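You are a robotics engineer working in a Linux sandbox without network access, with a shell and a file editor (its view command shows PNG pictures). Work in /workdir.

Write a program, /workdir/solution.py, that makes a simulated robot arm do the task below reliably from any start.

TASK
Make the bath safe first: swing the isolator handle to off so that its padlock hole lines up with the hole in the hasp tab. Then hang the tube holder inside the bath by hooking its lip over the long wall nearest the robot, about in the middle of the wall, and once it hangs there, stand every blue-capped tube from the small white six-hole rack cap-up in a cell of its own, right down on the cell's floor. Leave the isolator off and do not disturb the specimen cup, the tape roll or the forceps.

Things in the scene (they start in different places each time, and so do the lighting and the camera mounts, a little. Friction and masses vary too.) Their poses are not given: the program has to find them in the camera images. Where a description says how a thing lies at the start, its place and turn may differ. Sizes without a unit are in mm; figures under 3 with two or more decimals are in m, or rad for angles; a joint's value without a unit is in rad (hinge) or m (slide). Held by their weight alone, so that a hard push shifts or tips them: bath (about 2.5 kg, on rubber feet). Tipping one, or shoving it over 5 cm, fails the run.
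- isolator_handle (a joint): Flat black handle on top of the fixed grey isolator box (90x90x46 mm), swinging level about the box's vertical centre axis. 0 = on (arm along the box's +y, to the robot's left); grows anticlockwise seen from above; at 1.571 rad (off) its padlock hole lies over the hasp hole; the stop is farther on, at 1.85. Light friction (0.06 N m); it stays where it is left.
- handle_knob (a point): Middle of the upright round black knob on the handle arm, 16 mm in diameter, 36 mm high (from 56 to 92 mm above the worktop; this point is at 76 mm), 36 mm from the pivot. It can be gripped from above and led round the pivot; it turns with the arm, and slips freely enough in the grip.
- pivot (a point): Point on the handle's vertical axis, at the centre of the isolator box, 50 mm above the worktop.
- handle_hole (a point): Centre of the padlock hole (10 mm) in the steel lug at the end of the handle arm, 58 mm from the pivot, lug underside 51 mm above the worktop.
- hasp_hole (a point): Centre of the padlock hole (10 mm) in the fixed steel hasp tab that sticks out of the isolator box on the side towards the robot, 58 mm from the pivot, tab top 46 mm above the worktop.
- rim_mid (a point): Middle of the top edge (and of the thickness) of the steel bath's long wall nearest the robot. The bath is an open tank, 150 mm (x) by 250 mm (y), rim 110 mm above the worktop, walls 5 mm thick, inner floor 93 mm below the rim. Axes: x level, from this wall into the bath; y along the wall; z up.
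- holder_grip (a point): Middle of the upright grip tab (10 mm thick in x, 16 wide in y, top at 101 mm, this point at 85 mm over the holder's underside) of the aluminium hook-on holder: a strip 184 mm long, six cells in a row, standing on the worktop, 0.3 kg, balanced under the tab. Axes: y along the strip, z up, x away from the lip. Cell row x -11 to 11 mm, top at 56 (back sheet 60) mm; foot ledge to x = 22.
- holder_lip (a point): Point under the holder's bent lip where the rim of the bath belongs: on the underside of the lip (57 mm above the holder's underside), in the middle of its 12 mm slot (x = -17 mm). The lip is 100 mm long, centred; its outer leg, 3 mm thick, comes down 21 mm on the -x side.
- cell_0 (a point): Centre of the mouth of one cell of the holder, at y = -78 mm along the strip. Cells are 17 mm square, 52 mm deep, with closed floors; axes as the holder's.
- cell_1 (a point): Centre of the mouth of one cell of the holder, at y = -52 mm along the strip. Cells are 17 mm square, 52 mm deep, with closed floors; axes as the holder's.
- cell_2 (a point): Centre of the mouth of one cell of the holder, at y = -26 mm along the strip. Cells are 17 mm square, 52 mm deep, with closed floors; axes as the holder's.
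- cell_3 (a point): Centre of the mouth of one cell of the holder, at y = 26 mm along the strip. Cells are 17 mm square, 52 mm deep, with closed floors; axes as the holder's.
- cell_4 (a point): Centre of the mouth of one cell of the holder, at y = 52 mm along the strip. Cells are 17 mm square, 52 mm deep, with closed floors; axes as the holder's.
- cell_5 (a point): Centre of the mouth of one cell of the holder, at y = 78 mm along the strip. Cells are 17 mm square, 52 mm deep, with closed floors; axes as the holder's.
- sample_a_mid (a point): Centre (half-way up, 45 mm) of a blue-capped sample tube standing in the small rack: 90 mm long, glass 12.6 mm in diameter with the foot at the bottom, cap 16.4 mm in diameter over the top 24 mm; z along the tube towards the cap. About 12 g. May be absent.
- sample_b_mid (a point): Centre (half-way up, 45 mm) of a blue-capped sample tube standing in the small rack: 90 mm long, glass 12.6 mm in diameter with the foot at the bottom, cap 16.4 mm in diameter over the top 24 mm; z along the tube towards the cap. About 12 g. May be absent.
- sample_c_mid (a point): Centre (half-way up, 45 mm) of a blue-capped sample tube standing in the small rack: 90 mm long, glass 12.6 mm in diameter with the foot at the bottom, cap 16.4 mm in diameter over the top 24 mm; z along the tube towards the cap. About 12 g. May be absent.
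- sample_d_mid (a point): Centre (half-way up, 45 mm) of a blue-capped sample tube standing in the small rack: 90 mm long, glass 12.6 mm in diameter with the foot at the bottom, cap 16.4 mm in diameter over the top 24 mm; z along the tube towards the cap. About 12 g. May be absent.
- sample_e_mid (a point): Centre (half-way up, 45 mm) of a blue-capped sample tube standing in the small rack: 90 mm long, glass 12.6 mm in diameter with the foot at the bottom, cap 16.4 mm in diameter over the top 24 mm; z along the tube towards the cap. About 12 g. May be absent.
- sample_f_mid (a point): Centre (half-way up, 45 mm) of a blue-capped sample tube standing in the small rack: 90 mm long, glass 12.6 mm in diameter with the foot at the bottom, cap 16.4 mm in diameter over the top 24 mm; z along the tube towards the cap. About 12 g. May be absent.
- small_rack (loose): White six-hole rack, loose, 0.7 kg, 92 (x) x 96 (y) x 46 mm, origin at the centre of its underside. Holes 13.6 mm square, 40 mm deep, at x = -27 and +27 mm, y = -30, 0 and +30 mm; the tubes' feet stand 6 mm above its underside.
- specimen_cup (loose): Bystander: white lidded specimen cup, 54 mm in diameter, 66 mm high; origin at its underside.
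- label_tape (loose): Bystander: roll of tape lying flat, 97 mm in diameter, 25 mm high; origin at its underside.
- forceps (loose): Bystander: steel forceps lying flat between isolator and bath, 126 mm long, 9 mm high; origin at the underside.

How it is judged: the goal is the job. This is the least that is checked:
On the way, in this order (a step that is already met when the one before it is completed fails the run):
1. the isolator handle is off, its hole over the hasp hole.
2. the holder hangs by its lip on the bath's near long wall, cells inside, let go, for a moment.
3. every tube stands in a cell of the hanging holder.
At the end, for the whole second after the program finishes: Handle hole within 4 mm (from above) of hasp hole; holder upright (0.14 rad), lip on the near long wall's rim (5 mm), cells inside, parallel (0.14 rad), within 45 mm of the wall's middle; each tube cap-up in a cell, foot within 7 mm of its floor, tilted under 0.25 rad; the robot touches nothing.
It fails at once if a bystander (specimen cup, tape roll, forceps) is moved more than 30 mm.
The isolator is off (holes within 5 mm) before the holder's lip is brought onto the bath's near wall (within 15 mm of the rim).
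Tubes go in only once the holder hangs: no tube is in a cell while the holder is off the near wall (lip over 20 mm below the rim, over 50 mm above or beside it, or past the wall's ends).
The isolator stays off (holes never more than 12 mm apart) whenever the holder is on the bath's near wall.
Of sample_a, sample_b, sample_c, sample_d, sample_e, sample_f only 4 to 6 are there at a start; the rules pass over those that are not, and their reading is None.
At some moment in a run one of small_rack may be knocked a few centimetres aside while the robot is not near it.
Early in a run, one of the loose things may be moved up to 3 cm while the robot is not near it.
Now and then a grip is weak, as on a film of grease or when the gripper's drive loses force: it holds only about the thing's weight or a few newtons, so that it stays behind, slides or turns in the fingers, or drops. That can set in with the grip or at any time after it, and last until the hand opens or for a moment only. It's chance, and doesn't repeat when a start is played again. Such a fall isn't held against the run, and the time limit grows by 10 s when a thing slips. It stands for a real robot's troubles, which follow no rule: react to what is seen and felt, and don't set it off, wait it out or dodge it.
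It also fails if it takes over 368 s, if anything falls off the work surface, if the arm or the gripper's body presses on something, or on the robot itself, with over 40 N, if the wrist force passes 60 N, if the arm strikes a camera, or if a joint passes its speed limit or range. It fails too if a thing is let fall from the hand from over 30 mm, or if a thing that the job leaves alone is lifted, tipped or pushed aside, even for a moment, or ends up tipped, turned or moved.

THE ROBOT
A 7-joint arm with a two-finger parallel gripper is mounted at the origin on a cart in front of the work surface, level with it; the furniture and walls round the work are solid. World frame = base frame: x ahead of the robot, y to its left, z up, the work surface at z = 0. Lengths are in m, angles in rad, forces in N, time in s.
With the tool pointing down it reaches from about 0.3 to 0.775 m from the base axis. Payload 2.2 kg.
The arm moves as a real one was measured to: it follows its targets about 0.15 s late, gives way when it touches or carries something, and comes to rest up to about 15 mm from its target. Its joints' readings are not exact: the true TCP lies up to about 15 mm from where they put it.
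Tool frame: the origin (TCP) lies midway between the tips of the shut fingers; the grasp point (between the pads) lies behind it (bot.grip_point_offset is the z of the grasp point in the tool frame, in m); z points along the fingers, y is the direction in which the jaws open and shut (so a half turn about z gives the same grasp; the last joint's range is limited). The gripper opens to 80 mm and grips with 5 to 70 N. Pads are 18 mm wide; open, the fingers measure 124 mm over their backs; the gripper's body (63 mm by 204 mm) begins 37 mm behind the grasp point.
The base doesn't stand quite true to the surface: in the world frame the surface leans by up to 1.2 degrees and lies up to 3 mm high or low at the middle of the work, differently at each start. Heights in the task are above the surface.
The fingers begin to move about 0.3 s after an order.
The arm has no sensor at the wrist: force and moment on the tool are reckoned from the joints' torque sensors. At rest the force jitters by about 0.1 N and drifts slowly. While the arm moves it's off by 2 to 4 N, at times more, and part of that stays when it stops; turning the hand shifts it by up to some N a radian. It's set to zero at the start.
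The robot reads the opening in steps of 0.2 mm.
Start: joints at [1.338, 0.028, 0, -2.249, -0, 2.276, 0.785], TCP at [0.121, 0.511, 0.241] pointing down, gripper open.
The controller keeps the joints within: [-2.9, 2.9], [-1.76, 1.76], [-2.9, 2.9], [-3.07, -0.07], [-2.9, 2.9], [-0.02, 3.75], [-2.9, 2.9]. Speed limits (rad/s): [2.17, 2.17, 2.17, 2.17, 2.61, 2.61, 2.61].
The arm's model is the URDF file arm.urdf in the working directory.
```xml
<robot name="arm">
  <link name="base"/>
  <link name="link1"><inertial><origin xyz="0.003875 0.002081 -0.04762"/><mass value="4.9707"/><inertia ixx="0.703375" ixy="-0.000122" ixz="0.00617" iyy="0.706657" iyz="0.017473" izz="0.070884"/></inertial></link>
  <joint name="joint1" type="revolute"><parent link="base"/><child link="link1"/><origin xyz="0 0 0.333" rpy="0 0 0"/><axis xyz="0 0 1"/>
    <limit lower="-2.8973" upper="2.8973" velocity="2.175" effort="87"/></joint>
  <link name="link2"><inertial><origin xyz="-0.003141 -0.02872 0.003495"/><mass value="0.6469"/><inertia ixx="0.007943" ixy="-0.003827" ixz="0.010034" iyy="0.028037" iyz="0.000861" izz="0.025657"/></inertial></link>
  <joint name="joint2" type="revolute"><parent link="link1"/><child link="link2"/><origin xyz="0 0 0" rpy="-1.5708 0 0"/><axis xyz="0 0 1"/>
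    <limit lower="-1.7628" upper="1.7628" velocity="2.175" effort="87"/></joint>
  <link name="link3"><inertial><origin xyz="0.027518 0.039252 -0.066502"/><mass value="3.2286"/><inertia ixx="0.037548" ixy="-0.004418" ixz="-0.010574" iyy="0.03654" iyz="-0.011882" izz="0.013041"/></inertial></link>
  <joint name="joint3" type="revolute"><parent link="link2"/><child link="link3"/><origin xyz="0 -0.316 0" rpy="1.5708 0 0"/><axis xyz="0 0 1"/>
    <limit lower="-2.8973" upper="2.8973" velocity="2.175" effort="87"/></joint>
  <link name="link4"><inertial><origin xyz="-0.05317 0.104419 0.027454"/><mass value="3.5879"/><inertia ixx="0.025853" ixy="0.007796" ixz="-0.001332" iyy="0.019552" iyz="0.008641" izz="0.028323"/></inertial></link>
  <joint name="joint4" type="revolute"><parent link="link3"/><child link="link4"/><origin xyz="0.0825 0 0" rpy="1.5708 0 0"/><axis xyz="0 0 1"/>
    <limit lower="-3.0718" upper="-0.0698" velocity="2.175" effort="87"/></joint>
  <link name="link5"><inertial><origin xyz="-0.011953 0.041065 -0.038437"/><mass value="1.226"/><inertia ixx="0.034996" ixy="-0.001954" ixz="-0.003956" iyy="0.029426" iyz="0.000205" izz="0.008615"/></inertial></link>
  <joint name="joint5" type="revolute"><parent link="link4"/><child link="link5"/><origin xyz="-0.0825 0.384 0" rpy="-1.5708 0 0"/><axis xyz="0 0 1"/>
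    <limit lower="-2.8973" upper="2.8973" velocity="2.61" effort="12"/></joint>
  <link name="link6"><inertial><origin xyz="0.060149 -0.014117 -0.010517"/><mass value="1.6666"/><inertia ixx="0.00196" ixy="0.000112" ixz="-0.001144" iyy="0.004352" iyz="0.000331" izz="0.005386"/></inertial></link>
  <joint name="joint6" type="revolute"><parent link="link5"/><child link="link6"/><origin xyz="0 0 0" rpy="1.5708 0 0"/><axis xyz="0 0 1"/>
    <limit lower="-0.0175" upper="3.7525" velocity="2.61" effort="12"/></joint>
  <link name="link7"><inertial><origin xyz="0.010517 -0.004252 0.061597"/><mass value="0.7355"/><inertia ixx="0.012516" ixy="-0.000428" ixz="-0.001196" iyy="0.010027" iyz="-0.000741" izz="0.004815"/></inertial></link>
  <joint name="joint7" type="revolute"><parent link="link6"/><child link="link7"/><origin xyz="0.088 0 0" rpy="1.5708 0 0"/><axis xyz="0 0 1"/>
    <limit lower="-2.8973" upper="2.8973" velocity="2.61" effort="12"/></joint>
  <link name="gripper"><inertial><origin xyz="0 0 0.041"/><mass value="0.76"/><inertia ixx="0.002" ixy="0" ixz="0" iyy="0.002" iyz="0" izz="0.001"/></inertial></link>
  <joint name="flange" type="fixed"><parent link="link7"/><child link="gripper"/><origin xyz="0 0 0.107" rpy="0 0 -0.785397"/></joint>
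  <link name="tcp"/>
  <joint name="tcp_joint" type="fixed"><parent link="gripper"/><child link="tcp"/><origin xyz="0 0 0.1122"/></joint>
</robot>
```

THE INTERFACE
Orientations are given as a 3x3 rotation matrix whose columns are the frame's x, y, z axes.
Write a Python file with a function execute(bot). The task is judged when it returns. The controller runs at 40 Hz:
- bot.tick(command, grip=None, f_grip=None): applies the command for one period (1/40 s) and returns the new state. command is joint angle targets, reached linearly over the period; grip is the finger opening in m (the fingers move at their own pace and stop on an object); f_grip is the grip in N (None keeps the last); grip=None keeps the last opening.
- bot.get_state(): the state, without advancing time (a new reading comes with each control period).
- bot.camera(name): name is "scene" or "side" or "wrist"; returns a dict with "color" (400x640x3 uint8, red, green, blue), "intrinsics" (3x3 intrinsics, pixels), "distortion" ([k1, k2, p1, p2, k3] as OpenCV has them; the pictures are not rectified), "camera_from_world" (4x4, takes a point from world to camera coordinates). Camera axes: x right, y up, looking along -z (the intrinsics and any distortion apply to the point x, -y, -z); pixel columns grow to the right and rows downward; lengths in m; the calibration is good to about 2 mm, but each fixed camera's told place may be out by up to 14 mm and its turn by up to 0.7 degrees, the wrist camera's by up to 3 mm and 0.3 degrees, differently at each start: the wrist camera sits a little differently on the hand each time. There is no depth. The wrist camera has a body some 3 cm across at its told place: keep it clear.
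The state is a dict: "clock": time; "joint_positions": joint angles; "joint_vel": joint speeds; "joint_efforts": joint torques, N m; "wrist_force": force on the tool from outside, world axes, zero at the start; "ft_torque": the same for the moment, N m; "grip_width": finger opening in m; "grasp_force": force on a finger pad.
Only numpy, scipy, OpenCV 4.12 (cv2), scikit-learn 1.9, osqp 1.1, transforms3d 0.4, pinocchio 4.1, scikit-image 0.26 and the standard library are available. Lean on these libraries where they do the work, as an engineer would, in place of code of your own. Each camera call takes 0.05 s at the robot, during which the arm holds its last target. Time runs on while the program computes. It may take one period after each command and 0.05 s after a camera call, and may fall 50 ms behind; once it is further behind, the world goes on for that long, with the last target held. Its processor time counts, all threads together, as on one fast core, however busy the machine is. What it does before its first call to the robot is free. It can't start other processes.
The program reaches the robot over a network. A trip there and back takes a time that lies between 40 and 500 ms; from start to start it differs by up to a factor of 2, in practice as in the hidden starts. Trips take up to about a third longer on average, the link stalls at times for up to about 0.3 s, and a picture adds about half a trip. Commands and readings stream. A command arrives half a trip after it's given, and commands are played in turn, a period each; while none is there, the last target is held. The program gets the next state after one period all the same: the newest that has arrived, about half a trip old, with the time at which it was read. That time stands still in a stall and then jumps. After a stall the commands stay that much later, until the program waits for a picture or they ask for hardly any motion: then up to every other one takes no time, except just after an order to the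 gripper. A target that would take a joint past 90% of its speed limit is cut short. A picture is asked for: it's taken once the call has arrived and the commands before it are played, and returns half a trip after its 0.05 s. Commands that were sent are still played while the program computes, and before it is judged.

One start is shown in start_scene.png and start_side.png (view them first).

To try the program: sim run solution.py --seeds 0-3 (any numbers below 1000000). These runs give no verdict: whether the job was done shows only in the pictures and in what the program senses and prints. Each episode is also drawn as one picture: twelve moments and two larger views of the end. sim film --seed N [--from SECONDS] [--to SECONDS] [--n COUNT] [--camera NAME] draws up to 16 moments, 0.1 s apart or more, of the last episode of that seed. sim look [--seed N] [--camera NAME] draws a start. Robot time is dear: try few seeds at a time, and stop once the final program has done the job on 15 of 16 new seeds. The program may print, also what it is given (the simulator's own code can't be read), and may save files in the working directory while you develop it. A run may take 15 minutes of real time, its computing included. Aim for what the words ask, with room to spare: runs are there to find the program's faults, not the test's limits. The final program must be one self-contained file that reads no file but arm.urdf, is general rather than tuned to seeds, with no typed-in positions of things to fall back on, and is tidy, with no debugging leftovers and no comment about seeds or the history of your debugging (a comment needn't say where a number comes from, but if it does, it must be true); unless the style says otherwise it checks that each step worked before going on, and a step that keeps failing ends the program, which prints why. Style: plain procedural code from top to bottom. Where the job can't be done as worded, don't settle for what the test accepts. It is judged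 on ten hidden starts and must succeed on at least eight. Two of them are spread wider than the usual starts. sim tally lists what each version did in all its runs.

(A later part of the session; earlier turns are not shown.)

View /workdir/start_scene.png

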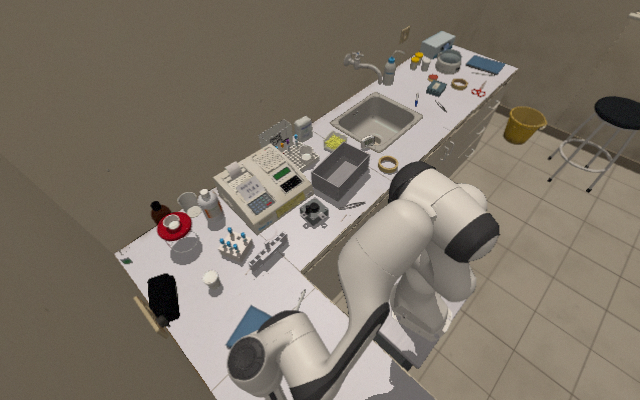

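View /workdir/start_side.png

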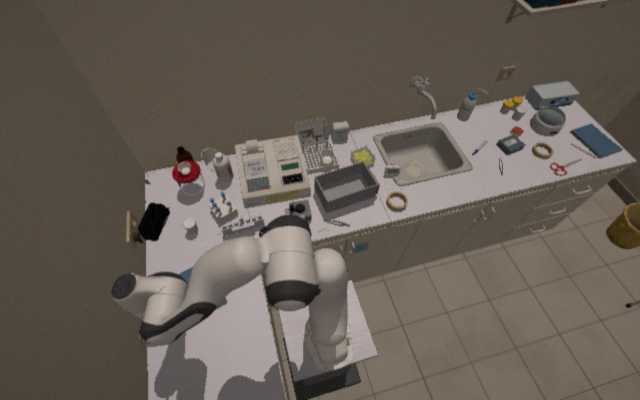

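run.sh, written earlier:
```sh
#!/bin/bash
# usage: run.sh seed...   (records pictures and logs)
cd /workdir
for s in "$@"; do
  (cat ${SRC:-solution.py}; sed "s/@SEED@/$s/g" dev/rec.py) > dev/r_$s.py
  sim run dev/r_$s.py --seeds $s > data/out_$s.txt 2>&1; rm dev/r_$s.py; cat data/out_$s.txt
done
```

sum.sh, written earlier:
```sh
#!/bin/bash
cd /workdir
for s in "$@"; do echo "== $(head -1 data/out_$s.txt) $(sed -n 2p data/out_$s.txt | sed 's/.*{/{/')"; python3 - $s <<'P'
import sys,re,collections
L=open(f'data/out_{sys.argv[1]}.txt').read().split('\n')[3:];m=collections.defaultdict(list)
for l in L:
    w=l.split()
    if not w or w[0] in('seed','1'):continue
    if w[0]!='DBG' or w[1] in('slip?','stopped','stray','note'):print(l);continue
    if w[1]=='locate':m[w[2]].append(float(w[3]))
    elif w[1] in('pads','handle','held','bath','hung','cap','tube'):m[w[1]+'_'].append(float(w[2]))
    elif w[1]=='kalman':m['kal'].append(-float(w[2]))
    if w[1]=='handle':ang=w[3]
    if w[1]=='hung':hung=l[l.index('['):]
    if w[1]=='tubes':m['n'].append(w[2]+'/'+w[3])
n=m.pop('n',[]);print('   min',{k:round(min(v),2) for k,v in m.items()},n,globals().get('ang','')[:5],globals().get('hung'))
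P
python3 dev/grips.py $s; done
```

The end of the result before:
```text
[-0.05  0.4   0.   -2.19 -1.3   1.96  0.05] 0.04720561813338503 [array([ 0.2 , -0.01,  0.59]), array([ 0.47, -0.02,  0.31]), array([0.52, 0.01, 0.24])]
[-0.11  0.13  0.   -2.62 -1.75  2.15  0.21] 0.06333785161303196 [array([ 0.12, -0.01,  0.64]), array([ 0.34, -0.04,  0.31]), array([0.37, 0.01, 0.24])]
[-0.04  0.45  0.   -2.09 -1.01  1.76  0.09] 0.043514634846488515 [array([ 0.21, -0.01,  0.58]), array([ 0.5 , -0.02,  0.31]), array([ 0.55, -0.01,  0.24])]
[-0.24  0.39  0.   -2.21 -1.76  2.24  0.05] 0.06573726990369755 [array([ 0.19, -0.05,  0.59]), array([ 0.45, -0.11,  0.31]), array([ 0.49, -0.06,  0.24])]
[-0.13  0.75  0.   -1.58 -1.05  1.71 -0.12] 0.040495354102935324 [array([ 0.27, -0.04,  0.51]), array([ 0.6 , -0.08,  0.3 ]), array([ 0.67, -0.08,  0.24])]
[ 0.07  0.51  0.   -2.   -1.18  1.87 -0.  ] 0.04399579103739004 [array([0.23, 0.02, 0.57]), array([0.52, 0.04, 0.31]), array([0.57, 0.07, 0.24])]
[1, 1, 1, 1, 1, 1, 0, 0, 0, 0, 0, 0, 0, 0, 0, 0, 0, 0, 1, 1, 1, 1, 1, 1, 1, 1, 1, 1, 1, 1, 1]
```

```bash
cd /workdir; PYTHONPATH=dev python3 - <<'E'
from ed import *
rep('''    """Joint readings near q that put the tool at `goal`. The third joint stays as it is."""
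    q, free = q.copy(), [0, 1, 3, 4, 5, 6]
''','''    """Joint readings near q that put the tool at `goal`. The third joint helps only with a low, slanted hand."""
    q, free = q.copy(), [0, 1, 3, 4, 5, 6] + [2] * bool(-goal[2, 2] < np.cos(0.2) and goal[2, 3] < 0.2)
''')
rep("1e-5 * np.eye(6), J.T @ error)","1e-5 * np.eye(len(free)), J.T @ error)")
save()
E
cat >> /tmp/t.py <<'E'
for P in ((.5,.25),(.42,.35),(.58,.42),(.45,-.1)):
  r.q=q0;r.q=joint_path(r,route(r,hand((*P,.19),0),.19))[0][-1];o=[]
  for y in np.arange(-3.1,3.1,.3):
    p=joint_path(r,route(r,hand((*P,.13),y,.45),.19)+[hand((*P,.006),y,.45)])
    o.append('--' if p is None else '%.1f/%.1f'%(p[0][-1][2],p[0][-1][4]))
  print(*o)
E
python3 /tmp/t.py | tail -5
```

```text
[1, 1, 1, 1, 1, 1, 0, 0, 0, 0, 0, 0, 0, 0, 1, 1, 1, 1, 1, 1, 1, 1, 1, 1, 1, 1, 1, 1, 1, 1, 1]
0.1/0.1 0.1/-0.0 0.1/-0.2 0.1/-0.3 -- -- -- -- -- -0.3/-1.2 -0.5/-1.4 -0.6/-0.8 0.1/0.0 0.6/0.8 0.5/1.2 0.3/1.1 0.2/0.9 0.2/0.7 0.2/0.5 0.1/0.4 0.1/0.2
0.1/0.2 0.1/0.1 0.1/-0.1 0.1/-0.2 0.1/-0.3 -- -- -- -- -- -- -- -0.6/-0.7 0.3/0.3 0.8/1.1 0.4/1.3 0.3/1.1 0.2/0.9 0.2/0.7 0.1/0.5 0.1/0.4
-- -- -- -- -- -- -- -0.2/-0.4 -0.2/-0.4 -0.2/-0.5 -0.2/-0.5 -0.2/-0.4 -0.1/-0.2 0.1/-0.0 0.3/0.2 0.4/0.3 0.4/0.3 0.3/0.3 0.3/0.2 0.2/0.2 0.2/0.2
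0.0/-0.2 0.0/-0.3 -- -- -- -- -- -- -- -- -0.5/2.4 -0.2/2.2 -0.1/1.8 -0.0/1.5 -0.0/1.2 0.0/0.9 0.0/0.7 0.0/0.5 0.0/0.3 0.0/0.1 0.0/-0.0
```

```bash
cd /workdir; (DROPS="'t3':3.6" dev/run.sh 26 >/dev/null) & (DROPS="'t4':3.3" dev/run.sh 10 >/dev/null) & dev/run.sh 6 >/dev/null; wait; dev/sum.sh 6 26 10; grep cells data/out_6.txt | tail -1
```

```text
== seed 6: ran (73.46 s, 3.46 s of it while the program computed) {'wrist_N': 3.32, 'joint_speed': 0.55}
    DBG note cluster 6 [0.62 0.3 ]
    Stopped: the isolator's handle will not go to off.
   min {'pads_': 0.78, 'kal': -5.0, 'isolator': 0.79, 'handle_': 0.6} [] 1.609 None
6 17s:F20.0-20.0/w15.5-15.5 33s:F20.0-20.0/w15.5-15.5 43s:F20.0-20.0/w15.5-15.5 54s:F20.0-20.0/w15.5-15.5 65s:F20.0-20.0/w15.5-15.5
== seed 26: ran (72.43 s, 3.44 s of it while the program computed) {'wrist_N': 3.22, 'joint_speed': 0.55}
    DBG note cluster 4 [0.62 0.29]
    Stopped: the isolator's handle will not go to off.
   min {'pads_': 0.93, 'kal': -2.4, 'isolator': 0.8, 'handle_': 0.69} [] 1.618 None
26 16s:F20.0-20.0/w15.5-15.5 31s:F20.0-20.0/w15.5-15.5 42s:F20.0-20.0/w15.5-15.5 53s:F20.0-20.0/w15.5-15.5 64s:F20.0-20.0/w15.5-15.5
== seed 10: ran (75.9 s, 2.96 s of it while the program computed) {'wrist_N': 6.0, 'joint_speed': 0.55}
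    DBG note cluster 4 [0.62 0.32]
    Stopped: the isolator's handle will not go to off.
   min {'pads_': 0.59, 'kal': -23.1, 'isolator': 0.78, 'handle_': 0.15} [] 1.656 None
10 19s:F20.0-20.0/w15.5-15.5 34s:F20.0-20.0/w15.5-15.5 45s:F20.0-20.0/w15.5-15.5 56s:F20.0-20.0/w15.5-15.5 67s:F20.0-20.0/w15.5-15.5
```

```bash
cd /workdir && cat -n solution.py | sed -n 1,520p
```

```bash
cd /workdir && cat -n solution.py | sed -n 520,1100p
```

```bash
cd /workdir && cat data/out_6.txt | head -120; ls dev data | head -100
```

```text
     1	"""Switch the isolator off, hang the tube holder in the bath and load it with the rack's tubes.
     2	
     3	Things are found by fitting the edges of their known shapes to wrist-camera pictures. The same
     4	sightings calibrate the joint readings, the camera mount and the lean of the worktop, so that
     5	all poses are in a frame in which the worktop is z = 0.
     6	"""
     7	from types import SimpleNamespace
     8	
     9	import cv2
    10	import numpy as np
    11	import pinocchio as pin
    12	from numpy.linalg import inv, norm
    13	from scipy.ndimage import uniform_filter1d
    14	from scipy.optimize import approx_fprime
    15	from skimage.feature import peak_local_max
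    16	
    17	cv2.setNumThreads(1)
    18	MM = 1e-3
    19	DT = 1 / 40
    20	
    21	
    22	class Failed(Exception):
    23	    """A step cannot be done; the message says why."""
    24	
    25	
    26	# ---------------------------------------------------------------- frames
    27	
    28	def frame(x=0.0, y=0.0, z=0.0, yaw=0.0):
    29	    T = np.eye(4)
    30	    T[:3, :3], T[:3, 3] = pin.exp3(np.array([0.0, 0.0, yaw])), (x, y, z)
    31	    return T
    32	
    33	
    34	def hand(position, yaw, tilt=0.0):
    35	    """Tool pointing down, its x axis (the camera's side) at `yaw`, leaning `tilt` about the jaw axis."""
    36	    T = frame(*position, yaw)
    37	    T[:3, :3] = T[:3, :3] @ np.diag([1.0, -1, -1]) @ pin.exp3(np.array([0.0, tilt, 0.0]))
    38	    return T
    39	
    40	
    41	def apply(T, points):
    42	    return np.asarray(points) @ T[:3, :3].T + T[:3, 3]
    43	
    44	
    45	def raised(T, height):
    46	    return frame(z=height) @ T
    47	
    48	
    49	def nudged(T, step):
    50	    """T moved by (x, y, z, rotation vector) in its own axes."""
    51	    moved = np.eye(4)
    52	    moved[:3, :3], moved[:3, 3] = pin.exp3(step[3:]), step[:3]
    53	    return T @ moved
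    54	
    55	
    56	def apart(A, B):
    57	    """The step for which nudged(A, step) is B."""
    58	    T = inv(A) @ B
    59	    return np.r_[T[:3, 3], pin.log3(T[:3, :3])]
    60	
    61	
    62	def yaw_of(T):
    63	    return np.arctan2(T[1, 0], T[0, 0])
    64	
    65	
    66	def levelled(T):
    67	    return frame(*T[:2, 3], 0.0, yaw_of(T))
    68	
    69	
    70	# ---------------------------------------------------------------- shapes (mm)
    71	
    72	def prism(outline, z0, z1, shade=0.0, top=0.5, step=3.0):
    73	    """Convex upright solid. `shade` is its rough log brightness, `top` what its top face adds."""
    74	    a = np.asarray(outline, float)
    75	    b = np.roll(a, -1, axis=0)
    76	    sides = np.c_[b[:, 1] - a[:, 1], a[:, 0] - b[:, 0], np.zeros(len(a))]
    77	    sides /= norm(sides, axis=1, keepdims=True)
    78	    lines = [(np.r_[p, z], np.r_[q, z]) for p, q in zip(a, b) for z in (z0, z1)]
    79	    lines += [(np.r_[p, z0], np.r_[p, z1]) for p in a if z1 - z0 > 1]
    80	    points, along = [], []
    81	    for p, q in lines:
    82	        n = max(1, round(norm(q - p) / step))
    83	        points += [p + (q - p) * (i + 0.5) / n for i in range(n)]
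    84	        along += [(q - p) / norm(q - p)] * n
    85	    return {"normals": np.vstack([sides, [0, 0, 1], [0, 0, -1]]),
    86	            "offsets": np.r_[(sides[:, :2] * a).sum(1), z1, -z0] * MM,
    87	            "shades": shade + np.r_[np.zeros(len(a)), top, 0.0],
    88	            "points": np.array(points) * MM, "along": np.array(along)}
    89	
    90	
    91	def box(x0, x1, y0, y1, z0, z1, **look):
    92	    return prism([(x0, y0), (x1, y0), (x1, y1), (x0, y1)], z0, z1, **look)
    93	
    94	
    95	def disc(x, y, radius, z0, z1, corners=20, **look):
    96	    turn = np.linspace(0, 2 * np.pi, corners, endpoint=False)
    97	    return prism(np.c_[x + radius * np.cos(turn), y + radius * np.sin(turn)], z0, z1, **look)
    98	
    99	
   100	WORKTOP_SHADE = 0.6
   101	BLACK = {"shade": -2.0, "top": 0.0}
   102	
   103	ISOLATOR = [prism([(42.3, -44.8), (44.8, -42.3), (44.8, 42.3), (42.3, 44.8), (-42.3, 44.8), (-44.8, 42.3),
   104	                   (-44.8, -42.3), (-42.3, -44.8)], 0, 43.6, shade=-0.15, top=0.25),
   105	            disc(0, 0, 23.8, 43.6, 50, **BLACK), disc(0, 0, 18.3, 50, 62.5, **BLACK),
   106	            box(-69.2, -40.5, -12.1, 12.1, 43, 46, shade=0.35, top=0), disc(-58, 0, 4.9, 46, 46.01, 12, shade=0.4, top=0)]
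   107	ISOLATOR += [disc(x, y, 3.8, 47.8, 47.81, 12, shade=0.5, top=0) for x in (-36, 36) for y in (-36, 36)]
   108	HANDLE = [box(-7.9, 7.9, 0, 50, 50, 57, **BLACK), disc(0, 36, 7.9, 56, 91, **BLACK),
   109	          box(-12.1, 12.1, 46, 70, 51, 56, shade=0.36, top=0), disc(0, 58, 5, 56, 56.01, 12, shade=0.41, top=0)]
   110	BATH = [box(*plan, 9, top, step=5) for *plan, top in (
   111	    (-75, -70.3, -125, 125, 110), (70.3, 75, -125, 125, 110), (-70.3, 70.3, -125, -120.3, 110),
   112	    (-70.3, 70.3, 120.3, 125, 110), (-70.3, 70.3, -120.3, 120.3, 17.5))]
   113	CELLS = (-78, -52, -26, 26, 52, 78)
   114	HOLDER = [box(-10.7, -8.75, -91.6, 91.6, 0, 60), box(8.75, 10.7, -91.6, 91.6, 0, 56),
   115	          box(-8.75, 21.6, -91.6, 91.6, 0, 5), box(-4.6, 4.6, -7.6, 7.6, 56, 100.5),
   116	          box(-25.8, -10.7, -49.8, 49.8, 57, 60), box(-25.8, -23, -49.8, 49.8, 36, 57)]
   117	HOLDER += [box(-8.75, 8.75, a + 8.75, b - 8.75, 0, 56) for a, b in zip((-100.35, *CELLS), (*CELLS, 100.35))]
   118	VIVID = {"shade": 2.0, "top": 0.0, "corners": 24, "step": 2}
   119	CAP = [disc(0, 0, 7.8, 71.5, 89.5, **VIVID), disc(0, 0, 6.4, 66, 71.5, **VIVID)]
   120	FOOT = [disc(0, 0, 6.1 * np.sin(a), 6.2 - 6.1 * np.cos(a), 6.3, **VIVID) for a in (0.4, 0.8, 1.2)]
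   121	FOOT += [disc(0, 0, 6.1, 6.2, 15, **VIVID)]
   122	TUBE_ENDS = CAP + FOOT
   123	GLASS = [disc(0, 0, 6.15, 14, 65.9, **VIVID)]
   124	TUBE = TUBE_ENDS + GLASS
   125	FINGER = [box(-10, 10, -0.5, 14, -19, 0, **BLACK), box(-14, 14, 7, 28, -60, -17, **BLACK)]
   126	
   127	# shape, height of its main level edges
   128	THINGS = {"isolator": (ISOLATOR, 46 * MM), "bath": (BATH, 110 * MM), "holder": (HOLDER, 56 * MM)}
   129	
   130	
   131	# ---------------------------------------------------------------- vision
   132	
   133	def project(view, points):
   134	    p = apply(inv(view.camera), points) @ view.K.T
   135	    return p[..., :2] / np.maximum(p[..., 2:], 1e-3)
   136	
   137	
   138	def sample(image, pixels):
   139	    pixels = np.asarray(pixels, np.float32)
   140	    values = cv2.remap(image, pixels.reshape(len(pixels), -1, 2), None, cv2.INTER_LINEAR)
   141	    return values.reshape(pixels.shape[:-1] + image.shape[2:])
   142	
   143	
   144	def cast(things, eye, targets):
   145	    """Shade and depth (1 = at the target) of the first face on each ray; things are (shape, pose)."""
   146	    shade, depth = np.full(len(targets), WORKTOP_SHADE), np.full(len(targets), np.inf)
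   147	    for shape, T in things:
   148	        origin, rays = apply(inv(T), eye), (targets - eye) @ T[:3, :3]
   149	        for solid in shape:
   150	            rate = solid["normals"] @ rays.T + 1e-12
   151	            reach = (solid["offsets"] - solid["normals"] @ origin)[:, None] / rate
   152	            entries = np.where(rate < 0, reach, -np.inf)
   153	            enter = entries.max(0)
   154	            hit = (enter < np.where(rate > 0, reach, np.inf).min(0)) & (enter > 0) & (enter < depth)
   155	            shade[hit], depth[hit] = solid["shades"][entries[:, hit].argmax(0)], enter[hit]
   156	    return shade, depth
   157	
   158	
   159	def visible_edges(view, usable, shape, T, others):
   160	    """Edge points that should show: place, direction along and across, and which side is brighter."""
   161	    local = np.vstack([solid["points"] for solid in shape])
   162	    along = np.vstack([solid["along"] for solid in shape])
   163	    keep = sample(usable, project(view, apply(T, local))) > 0.99
   164	    local, along = local[keep], along[keep]
   165	    points, eye = apply(T, local), view.camera[:3, 3]
   166	    across = np.cross(along @ T[:3, :3].T, points - eye)
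   167	    size = norm(across, axis=1)
   168	    across /= size[:, None] + 1e-12
   169	    fingers = [(view.finger, view.tool @ frame(yaw=turn) @ frame(y=view.opening / 2)) for turn in (0, np.pi)]
   170	    shade, depth = cast([(shape, T), *others, *fingers], eye, np.vstack([points + 4e-5 * across, points - 4e-5 * across]))
   171	    contrast = np.subtract(*shade.reshape(2, -1))
   172	    keep = (abs(contrast) > 0.01) & (depth.reshape(2, -1).min(0) > 0.99) & (size > 0.25 * norm(points - eye, axis=1))
   173	    return local[keep], along[keep], (across @ T[:3, :3])[keep], (np.sign(contrast) * (abs(contrast) > 0.3))[keep]
   174	
   175	
   176	def edge_offsets(view, image, T, edges, reach):
   177	    """For each edge point: its pixel, its normal, and the offset and strength of the picture's edge near it."""
   178	    local, along, across, polarity = edges
   179	    pixels = project(view, apply(T, local))
   180	    tangent = project(view, apply(T, local + 1e-4 * along)) - pixels
   181	    tangent /= norm(tangent, axis=1, keepdims=True)
   182	    normal = tangent @ [[0, 1], [-1, 0]]
   183	    normal *= np.sign(((project(view, apply(T, local + 1e-4 * across)) - pixels) * normal).sum(1))[:, None]
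   184	    steps = np.arange(-reach - 1.5, reach + 1.6, 0.5)
   185	    grid = (pixels[:, None, None] + steps[:, None, None] * normal[:, None, None]
   186	            + np.array([-1.5, 0, 1.5])[:, None] * tangent[:, None, None])
   187	    strip = sample(image, grid).reshape(len(pixels), len(steps), 3, -1)
   188	    profile = strip.mean(2)
   189	    slope = profile[:, 3:] - profile[:, :-3]
   190	    rise = np.sqrt((slope ** 2).mean(2)) * (polarity[:, None] * slope.sum(2) >= 0)
   191	    lengthwise = strip[:, :, 2] - strip[:, :, 0]
   192	    skew = np.sqrt(((lengthwise[:, 2:-3] + lengthwise[:, 3:-2]) ** 2).mean(2)) / 2
   193	    before, here, after = rise[:, :-2], rise[:, 1:-1], rise[:, 2:]
   194	    where = steps[1:-4] + 0.75 + 0.25 * (before - after) / np.minimum(before - 2 * here + after, -1e-6)
   195	    faint = 2.0 + 0.02 * profile.mean(2)[:, 2:-3]
   196	    strength = here ** 2 / (here ** 2 + faint ** 2) * (here >= before) * (here > after) * (skew < 0.7 * here)
   197	    best = np.arange(len(pixels)), (strength * np.exp(-0.5 * (where / (0.6 * reach)) ** 2) * here ** 0.25).argmax(1)
   198	    return pixels, normal, np.where(strength[best] > 0, where[best], 0), strength[best]
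   199	
   200	
   201	def fit(view, shape, guess, spread, others=(), reach=8, channel="clear", about=(0, 0, 0)):
   202	    """Pose that lays the shape's edges on the picture's, its point `about` within some `spread` of `guess`.
   203	
   204	    Returns the pose, the share of its edges that were found, and its information matrix.
   205	    """
   206	    image, usable = {"clear": (view.image, view.clear), "all": (view.image, view.valid), "tint": (view.tint, view.valid)}[channel]
   207	    lever = np.eye(6)
   208	    lever[:3, 3:] = -pin.skew(np.array(about, float))
   209	    T, prior = guess, (lever.T / np.square(spread)) @ lever
   210	    for i, span in enumerate(np.maximum(1.5, np.round(2 * reach * 0.72 ** np.arange(8)) / 2)):
   211	        if i % 3 == 0:
   212	            edges = visible_edges(view, usable, shape, T, others)
   213	        if len(edges[0]) < 12:
   214	            return SimpleNamespace(pose=guess, score=0.0, information=prior)
   215	        pixels, normal, offset, strength = edge_offsets(view, image, T, edges, span)
   216	        J = np.stack([((project(view, apply(nudged(T, d), edges[0])) - pixels) * normal).sum(1) / 1e-5
   217	                      for d in 1e-5 * np.eye(6)], 1)
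   218	        step, strayed = np.zeros(6), apart(guess, T)
   219	        for _ in range(5):
   220	            weight = strength / ((1 + ((offset - J @ step) / (0.4 * span)) ** 2) * max(1, span / 2)) ** 2
   221	            information = (J.T * weight) @ J + prior
   222	            step = np.linalg.solve(information, (J.T * weight) @ offset - prior @ strayed)
   223	        T = nudged(T, step)
   224	    return SimpleNamespace(pose=T, score=np.mean(strength * (abs(offset - J @ step) < 0.8)), information=information)
   225	
   226	
   227	def best_of(fits):
   228	    return max(fits, key=lambda found: found.score)
   229	
   230	
   231	def outline_from_above(shape, height):
   232	    """Places and directions, as complex numbers, of the level edges near `height` that show from above."""
   233	    points = np.vstack([solid["points"] for solid in shape])
   234	    along = np.vstack([solid["along"] for solid in shape])
   235	    keep = (abs(points[:, 2] - height) < 7 * MM) & (along[:, 2] == 0)
   236	    points, along = points[keep], along[keep]
   237	    across, far = np.cross(along, [0, 0, 4e-5]), 100.0
   238	    shade, depth = cast([(shape, np.eye(4))], np.array([0, 0, far]), np.vstack([points + across, points - across]))
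   239	    shade, below = shade.reshape(2, -1), (depth.reshape(2, -1).clip(0, 2) - 1) * far
   240	    keep = ((np.ptp(below, axis=0) > 5 * MM) | (np.ptp(shade, axis=0) > 0.01)) & (below.min(0) > -MM)
   241	    return points[keep, :2] @ [1, 1j], along[keep, :2] @ [1, 1j]
   242	
   243	
   244	def laid_flat(view, image, corner, size, cell, height):
   245	    """The picture as seen from straight above on the level `height`: `size` cells square, from `corner` on."""
   246	    H = view.K @ inv(view.camera)[:3] @ [[cell, 0, corner[0]], [0, cell, corner[1]], [0, 0, height], [0, 0, 1]]
   247	    return cv2.warpPerspective(image, H, (size, size), flags=cv2.INTER_LINEAR | cv2.WARP_INVERSE_MAP)
   248	
   249	
   250	def cap_spots(view, centre, radius, height):
   251	    """Places (x, y) of the blue blobs that have a cap's size if they lie at `height`."""
   252	    corner = np.asarray(centre[:2]) - radius
   253	    flat = laid_flat(view, view.caps * view.valid, corner, int(2 * radius / MM), MM, height)
   254	    depth = cv2.distanceTransform((flat > 0.5).astype(np.uint8), cv2.DIST_L2, 5)
   255	    peaks = peak_local_max(cv2.GaussianBlur(depth, (0, 0), 2.5), min_distance=18, threshold_abs=4.0, p_norm=2)
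   256	    return [corner + np.array([column, row]) * MM for row, column in peaks if 6 < depth[row, column] < 11.5]
   257	
   258	
   259	def search(view, name, centre, radius, yaws):
   260	    """Likeliest upright poses within `radius` of `centre`, from edge directions in the picture laid flat."""
   261	    shape, height = THINGS[name]
   262	    spots, directions = outline_from_above(shape, height)
   263	    cell = 2 * MM
   264	    half = int(abs(spots).max() / cell) + 3
   265	    n = int(radius / cell) + half
   266	    corner = np.asarray(centre[:2]) - n * cell
   267	    flat, usable = (laid_flat(view, image, corner, 2 * n + 1, cell, height)
   268	                    for image in (np.log(cv2.GaussianBlur(view.image, (0, 0), 0.8) + 8), view.clear))
   269	    slope = (cv2.Sobel(flat, -1, 1, 0) + 1j * cv2.Sobel(flat, -1, 0, 1)) / 8
   270	    field = (slope ** 2).mean(2) / ((abs(slope) ** 2).mean(2) + 0.015 ** 2) * (cv2.erode(usable, None) > 0.99)
   271	    field = cv2.GaussianBlur(np.dstack([field.real, field.imag]).astype(np.float32), (0, 0), 0.8)
   272	    matches = []
   273	    for yaw in yaws:
   274	        at, wanted = spots * np.exp(1j * yaw) / cell, -(directions * np.exp(1j * yaw)) ** 2
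   275	        template = np.zeros((2 * half + 1, 2 * half + 1, 2), np.float32)
   276	        np.add.at(template, (np.rint(at.imag).astype(int) + half, np.rint(at.real).astype(int) + half),
   277	                  np.c_[wanted.real, wanted.imag])
   278	        _, score, _, peak = cv2.minMaxLoc(cv2.matchTemplate(field, template, cv2.TM_CCORR))
   279	        matches.append((score / len(spots), frame(*(corner + (np.array(peak) + half) * cell), 0, yaw)))
   280	    picks = []
   281	    for score, T in sorted(matches, key=lambda match: -match[0]):
   282	        if all(norm(apart(U, T)[:2]) > 8 * MM or abs(apart(U, T)[5]) > 0.2 for _, U in picks):
   283	            picks.append((score, T))
   284	    return picks[:3]
   285	
   286	
   287	def look(r):
   288	    """An undistorted wrist picture with the poses of the camera and the tool."""
   289	    asked = r.state["clock"]
   290	    shot = r.bot.camera("wrist")
   291	    tick(r)
   292	    r.lag = min(r.lag, r.state["clock"] - asked + 0.1)
   293	    if r.mount is None:
   294	        r.mount = inv(fk(r.q)) @ inv(shot["camera_from_world"]) @ np.diag([1.0, -1, -1, 1])
   295	    K = np.array(shot["intrinsics"], float)
   296	    wide = K + [[0, 0, 16], [0, 0, 10], [0, 0, 0]]
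   297	    u, v = cv2.initUndistortRectifyMap(K, np.array(shot["distortion"], float), None, wide, (672, 420), cv2.CV_32FC1)
   298	    image = cv2.remap(shot["color"], u, v, cv2.INTER_CUBIC, borderMode=cv2.BORDER_REPLICATE).astype(np.float32)
   299	    valid = ((u > 3) & (u < 636) & (v > 3) & (v < 396)).astype(np.float32)
   300	    coarse = image[::4, ::4].reshape(-1, 3) + 1
   301	    red, _, blue = cv2.split(image / np.median(coarse / coarse.mean(1, keepdims=True), axis=0))
   302	    caps = (cv2.blur(blue - red, (3, 3)) > 0.11 * (blue + red) + 2).astype(np.uint8)
   303	    tint = np.dstack([(blue - red).clip(0), (red - blue).clip(0), 0.15 * (red.mean() + blue.mean() - red - blue)])
   304	    view = SimpleNamespace(image=image, tint=tint, caps=caps, valid=valid,
   305	                           clear=valid * (cv2.dilate(caps, np.ones((5, 5))) == 0), K=wide, q=r.q, finger=FINGER,
   306	                           opening=r.state["grip_width"])
   307	    view.tool, view.camera = tool_pose(r.belief, view.q), camera_pose(r, r.belief, view.q)
   308	    return view
   309	
   310	
   311	# ---------------------------------------------------------------- self-calibration
   312	
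   313	# The belief: joint offsets, camera mount error, the base's height and lean, x, y, yaw of two things that stay put.
   314	OFFSETS, MOUNT, BASE = slice(0, 7), slice(7, 13), slice(13, 16)
   315	LANDMARKS = {"isolator": slice(16, 19), "bath": slice(19, 22)}
   316	DOUBT = np.r_[1e-4, [0.01] * 6, [2 * MM] * 3, [0.003] * 3, 0.008, 0.015, 0.015, [0.2] * 6]
   317	
   318	
   319	def tool_pose(belief, q):
   320	    return nudged(np.eye(4), np.r_[0, 0, belief[BASE], 0]) @ fk(q + belief[OFFSETS])
   321	
   322	
   323	def camera_pose(r, belief, q):
   324	    return nudged(tool_pose(belief, q) @ r.mount, belief[MOUNT])
   325	
   326	
   327	def update_belief(r, mismatch, noise):
   328	    """Kalman update that shrinks mismatch(belief); a wild measurement is left out."""
   329	    error, H = mismatch(r.belief), approx_fprime(r.belief, mismatch, 1e-6)
   330	    spread = H @ r.doubt @ H.T + noise
   331	    print("DBG kalman", round(error @ np.linalg.solve(spread, error), 1))
   332	    if error @ np.linalg.solve(spread, error) < 30:
   333	        gain = r.doubt @ H.T @ inv(spread)
   334	        r.belief, r.doubt = r.belief - gain @ error, r.doubt - gain @ spread @ gain.T
   335	
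   336	
   337	def noise_of(found):
   338	    return 2 * inv(found.information) + np.diag([0.3 * MM] * 3 + [0.002] * 3) ** 2
   339	
   340	
   341	def calibrate_mount(r):
   342	    """Learn where the camera sits on the hand from the outer edges of the black finger pads."""
   343	    view = look(r)
   344	    view.finger = [box(-10, 10, -1, 2.6, -21, -1, **BLACK)]
   345	    half = view.opening / 2 / MM
   346	    pads = [box(x, 8.6, *sorted((side * (half + 2.5), side * (half + thick))), -17.3, z, step=1, **BLACK)
   347	            for side in (-1, 1) for x, thick, z in ((8.59, 9.1, -2.4), (-8.6, 7.75, -17.29))]
   348	    found = fit(view, pads, view.tool, np.array([3 * MM] * 3 + [0.006] * 3), reach=14, channel="all")
   349	    print("DBG pads", found.score, apart(view.tool, found.pose) * 1e3)
   350	    if found.score > 0.5:
   351	        seen = inv(view.camera) @ found.pose
   352	        update_belief(r, lambda belief: apart(np.eye(4), nudged(r.mount, belief[MOUNT]) @ seen), noise_of(found))
   353	
   354	
   355	def calibrate(r, view, name, found):
   356	    """Learn from a thing seen standing on the worktop. Returns its pose, and updates the view's, accordingly."""
   357	    seen = inv(view.camera) @ found.pose
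   358	    pose = camera_pose(r, r.belief, view.q) @ seen
   359	    plan = *pose[:2, 3], yaw_of(pose)
   360	    if name in LANDMARKS and name not in r.places:
   361	        r.belief[LANDMARKS[name]] = plan
   362	
   363	    def mismatch(belief):
   364	        x, y, yaw = belief[LANDMARKS[name]] if name in LANDMARKS else plan
   365	        return apart(frame(x, y, 0, yaw), camera_pose(r, belief, view.q) @ seen)
   366	
   367	    update_belief(r, mismatch, noise_of(found) + np.diag([1.0, 1, 0, 0, 0, 1]) * (name not in LANDMARKS))
   368	    view.tool, view.camera = tool_pose(r.belief, view.q), camera_pose(r, r.belief, view.q)
   369	    return view.camera @ seen
   370	
   371	
   372	LOOSELY = np.array([0.03, 0.03, 0.012, 0.025, 0.025, 0.3])
   373	ON_WORKTOP = np.array([0.01, 0.01, 0.7 * MM, 0.003, 0.003, 0.1])
   374	
   375	
   376	def best_match(view, name, centre, radius, yaws, spread):
   377	    """The search's rough score and the fit of the likeliest upright pose of a thing."""
   378	    matches = [(rough, fit(view, THINGS[name][0], T, spread)) for rough, T in search(view, name, centre, radius, yaws)]
   379	    return max(matches, key=lambda match: match[0] * match[1].score)
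   380	
   381	
   382	def locate(r, view, name, radius, turn=0.5):
   383	    """Find a standing thing again within `radius` and `turn` of its last place. Returns whether it was seen."""
   384	    last = r.places[name]
   385	    _, found = best_match(view, name, last[:2, 3], radius, yaw_of(last) + np.arange(-turn, turn + 0.01, 0.05),
   386	                          LOOSELY / [1, 1, 3, 2, 2, 1])
   387	    print("DBG locate", name, found.score, apart(last, found.pose) * 1e3)
   388	    if found.score < 0.45:
   389	        return False
   390	    r.places[name] = fit(view, THINGS[name][0], levelled(calibrate(r, view, name, found)), ON_WORKTOP, reach=4).pose
   391	    return True
   392	
   393	
   394	# ---------------------------------------------------------------- the arm
   395	
   396	ARM = pin.buildModelFromUrdf("arm.urdf")
   397	ARM_DATA = ARM.createData()
   398	TCP, FLANGE = ARM.getFrameId("tcp"), ARM.getFrameId("gripper")
   399	LOW, HIGH = ARM.lowerPositionLimit + 0.06, ARM.upperPositionLimit - 0.06
   400	TOP_SPEED = 0.8 * ARM.velocityLimit
   401	
   402	# The arm follows its targets like a damped spring, per joint and at the flange, against dry friction.
   403	JOINT_SPRING, HAND_SPRING = np.diag([40.0, 30, 50, 25, 35, 25, 10]), np.diag([750.0] * 3 + [15.0] * 3)
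   404	JOINT_DAMPER, HAND_DAMPER = np.diag([4.0, 6, 5, 5, 3, 2, 1]), np.diag([37.0] * 3 + [2.0] * 3)
   405	DRAG = np.array([[-0.85, -2.6, -0.75, 0.1, -0.8, -0.85, -0.37],      # N m to keep a joint turning backwards
   406	                 [0.65, -0.85, 0.75, 1.95, 0.85, 0.87, 0.6]])        # and forwards
   407	
   408	
   409	def fk(q):
   410	    pin.framesForwardKinematics(ARM, ARM_DATA, q)
   411	    return ARM_DATA.oMf[TCP].homogeneous.copy()
   412	
   413	
   414	def jacobian(q, where, axes=pin.LOCAL_WORLD_ALIGNED):
   415	    return pin.computeFrameJacobian(ARM, ARM_DATA, q, where, axes).copy()
   416	
   417	
   418	def tool(r):
   419	    return tool_pose(r.belief, r.q)
   420	
   421	
   422	def ik(r, goal, q):
   423	    """Joint readings near q that put the tool at `goal`. The third joint helps only with a low, slanted hand."""
   424	    q, free = q.copy(), [0, 1, 3, 4, 5, 6] + [2] * bool(-goal[2, 2] < np.cos(0.2) and goal[2, 3] < 0.2)
   425	    for _ in range(40):
   426	        error = apart(tool_pose(r.belief, q), goal)
   427	        if abs(error).max() < 2e-6:
   428	            break
   429	        J = jacobian(q + r.belief[OFFSETS], TCP, pin.LOCAL)[:, free]
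   430	        step = np.linalg.solve(J.T @ J + 1e-5 * np.eye(len(free)), J.T @ error)
   431	        q[free] += step * min(1, 0.3 / abs(step).max())
   432	    return q
   433	
   434	
   435	def spring(q):
   436	    J = jacobian(q, FLANGE)
   437	    return JOINT_SPRING + J.T @ HAND_SPRING @ J
   438	
   439	
   440	def tick(r, target=None, **grip):
   441	    if target is not None:
   442	        r.target = np.clip(r.target + np.clip(target - r.target, -TOP_SPEED * DT, TOP_SPEED * DT), LOW, HIGH)
   443	    r.state = r.bot.tick(r.target, **grip)
   444	    r.q = np.array(r.state["joint_positions"])
   445	
   446	
   447	def wait_until_still(r, reading="joint_positions", within=1.5e-4):
   448	    start, recent = r.state["clock"], []
   449	    while r.state["clock"] < start + 3.0:
   450	        before = r.state["clock"]
   451	        tick(r)
   452	        if r.state["clock"] > before:
   453	            recent = recent[-3:] + [r.state[reading]]
   454	        if r.state["clock"] > start + r.lag and len(recent) == 4 and np.ptp(recent, axis=0).max() < within:
   455	            return
   456	
   457	
   458	def grip(r, opening, force=None):
   459	    """Move the fingers and wait for them to stop; returns the opening."""
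   460	    start, before = r.state["clock"], r.state["grip_width"]
   461	    tick(r, grip=opening, f_grip=force)
   462	    while abs(r.state["grip_width"] - before) < MM < abs(opening - before) and r.state["clock"] < start + 2.0:
   463	        tick(r)
   464	    wait_until_still(r, "grip_width", 0.1 * MM)
   465	    return r.state["grip_width"]
   466	
   467	
   468	def take_hold(r, width, force):
   469	    """Close on a thing of the given width; a grip that feels weak is made again. Returns whether the thing is held."""
   470	    relax(r)
   471	    for _ in range(3):
   472	        if abs(grip(r, 0, force) - width) > 3 * MM:
   473	            return False
   474	        print("DBG hold", r.state["grip_width"], r.state["grasp_force"])
   475	        if r.state["grasp_force"] > 0.8 * force:
   476	            break
   477	        grip(r, width + 10 * MM)
   478	    return r.state["grasp_force"] > 0
   479	
   480	
   481	def holding_torque(r, q, way):
   482	    """Torque that carries the load and just overcomes friction in the direction `way` (-1, 0 or 1 per joint)."""
   483	    return r.drag.mean(0) + way * np.ptp(r.drag, axis=0) / 2 + jacobian(q, TCP)[2] * r.load
   484	
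   485	
   486	def relax(r):
   487	    """Stop pressing: hold the arm where it is."""
   488	    target = r.q + np.linalg.solve(spring(r.q), holding_torque(r, r.q, 0))
   489	    for between in np.linspace(r.target, target, 5)[1:]:
   490	        tick(r, between)
   491	
   492	
   493	def follow(r, path, limit=25.0, free=True):
   494	    """Play a joint path, with friction, damping and inertia fed forward. False if a force over `limit` stops it."""
   495	    path = np.vstack([path[:1]] * 2 + [path] + [path[-1:]] * 2)
   496	    speeds = np.gradient(path, DT, axis=0)
   497	    ahead = path[np.minimum(np.arange(len(path)) + 4, len(path) - 1)] - path
   498	    way, unloaded, felt = np.zeros(7), np.array(r.state["wrist_force"]), np.zeros(3)
   499	    for q, speed, accel, coming in zip(path, speeds, np.gradient(speeds, DT, axis=0), ahead):
   500	        way = np.where((np.ptp(path, axis=0) > 1e-4) & (abs(coming) > 2e-5), np.sign(coming), way)
   501	        J = jacobian(q, FLANGE)
   502	        torque = (holding_torque(r, q, way) + (JOINT_DAMPER + J.T @ HAND_DAMPER @ J) @ speed
   503	                  + pin.crba(ARM, ARM_DATA, q) @ accel)
   504	        tick(r, q + np.linalg.solve(spring(q), torque))
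   505	        felt += 0.4 * (r.state["wrist_force"] - unloaded - felt)
   506	        if norm(felt) > limit:
   507	            print("DBG stopped", felt, r.state["clock"])
   508	            relax(r)
   509	            wait_until_still(r)
   510	            return False
   511	    wait_until_still(r)
   512	    if free:
   513	        surplus = spring(r.q) @ (r.target - r.q) - holding_torque(r, r.q, way)
   514	        for j in np.flatnonzero((r.q - path[0]) * way > 5e-4):
   515	            r.drag[int(way[j] > 0), j] += 0.5 * np.clip(surplus[j], -0.6, 0.6)
   516	    return True
   517	
   518	
   519	def ease(seconds):
   520	    u = np.linspace(0, 1, int(seconds / DT) + 2)
```

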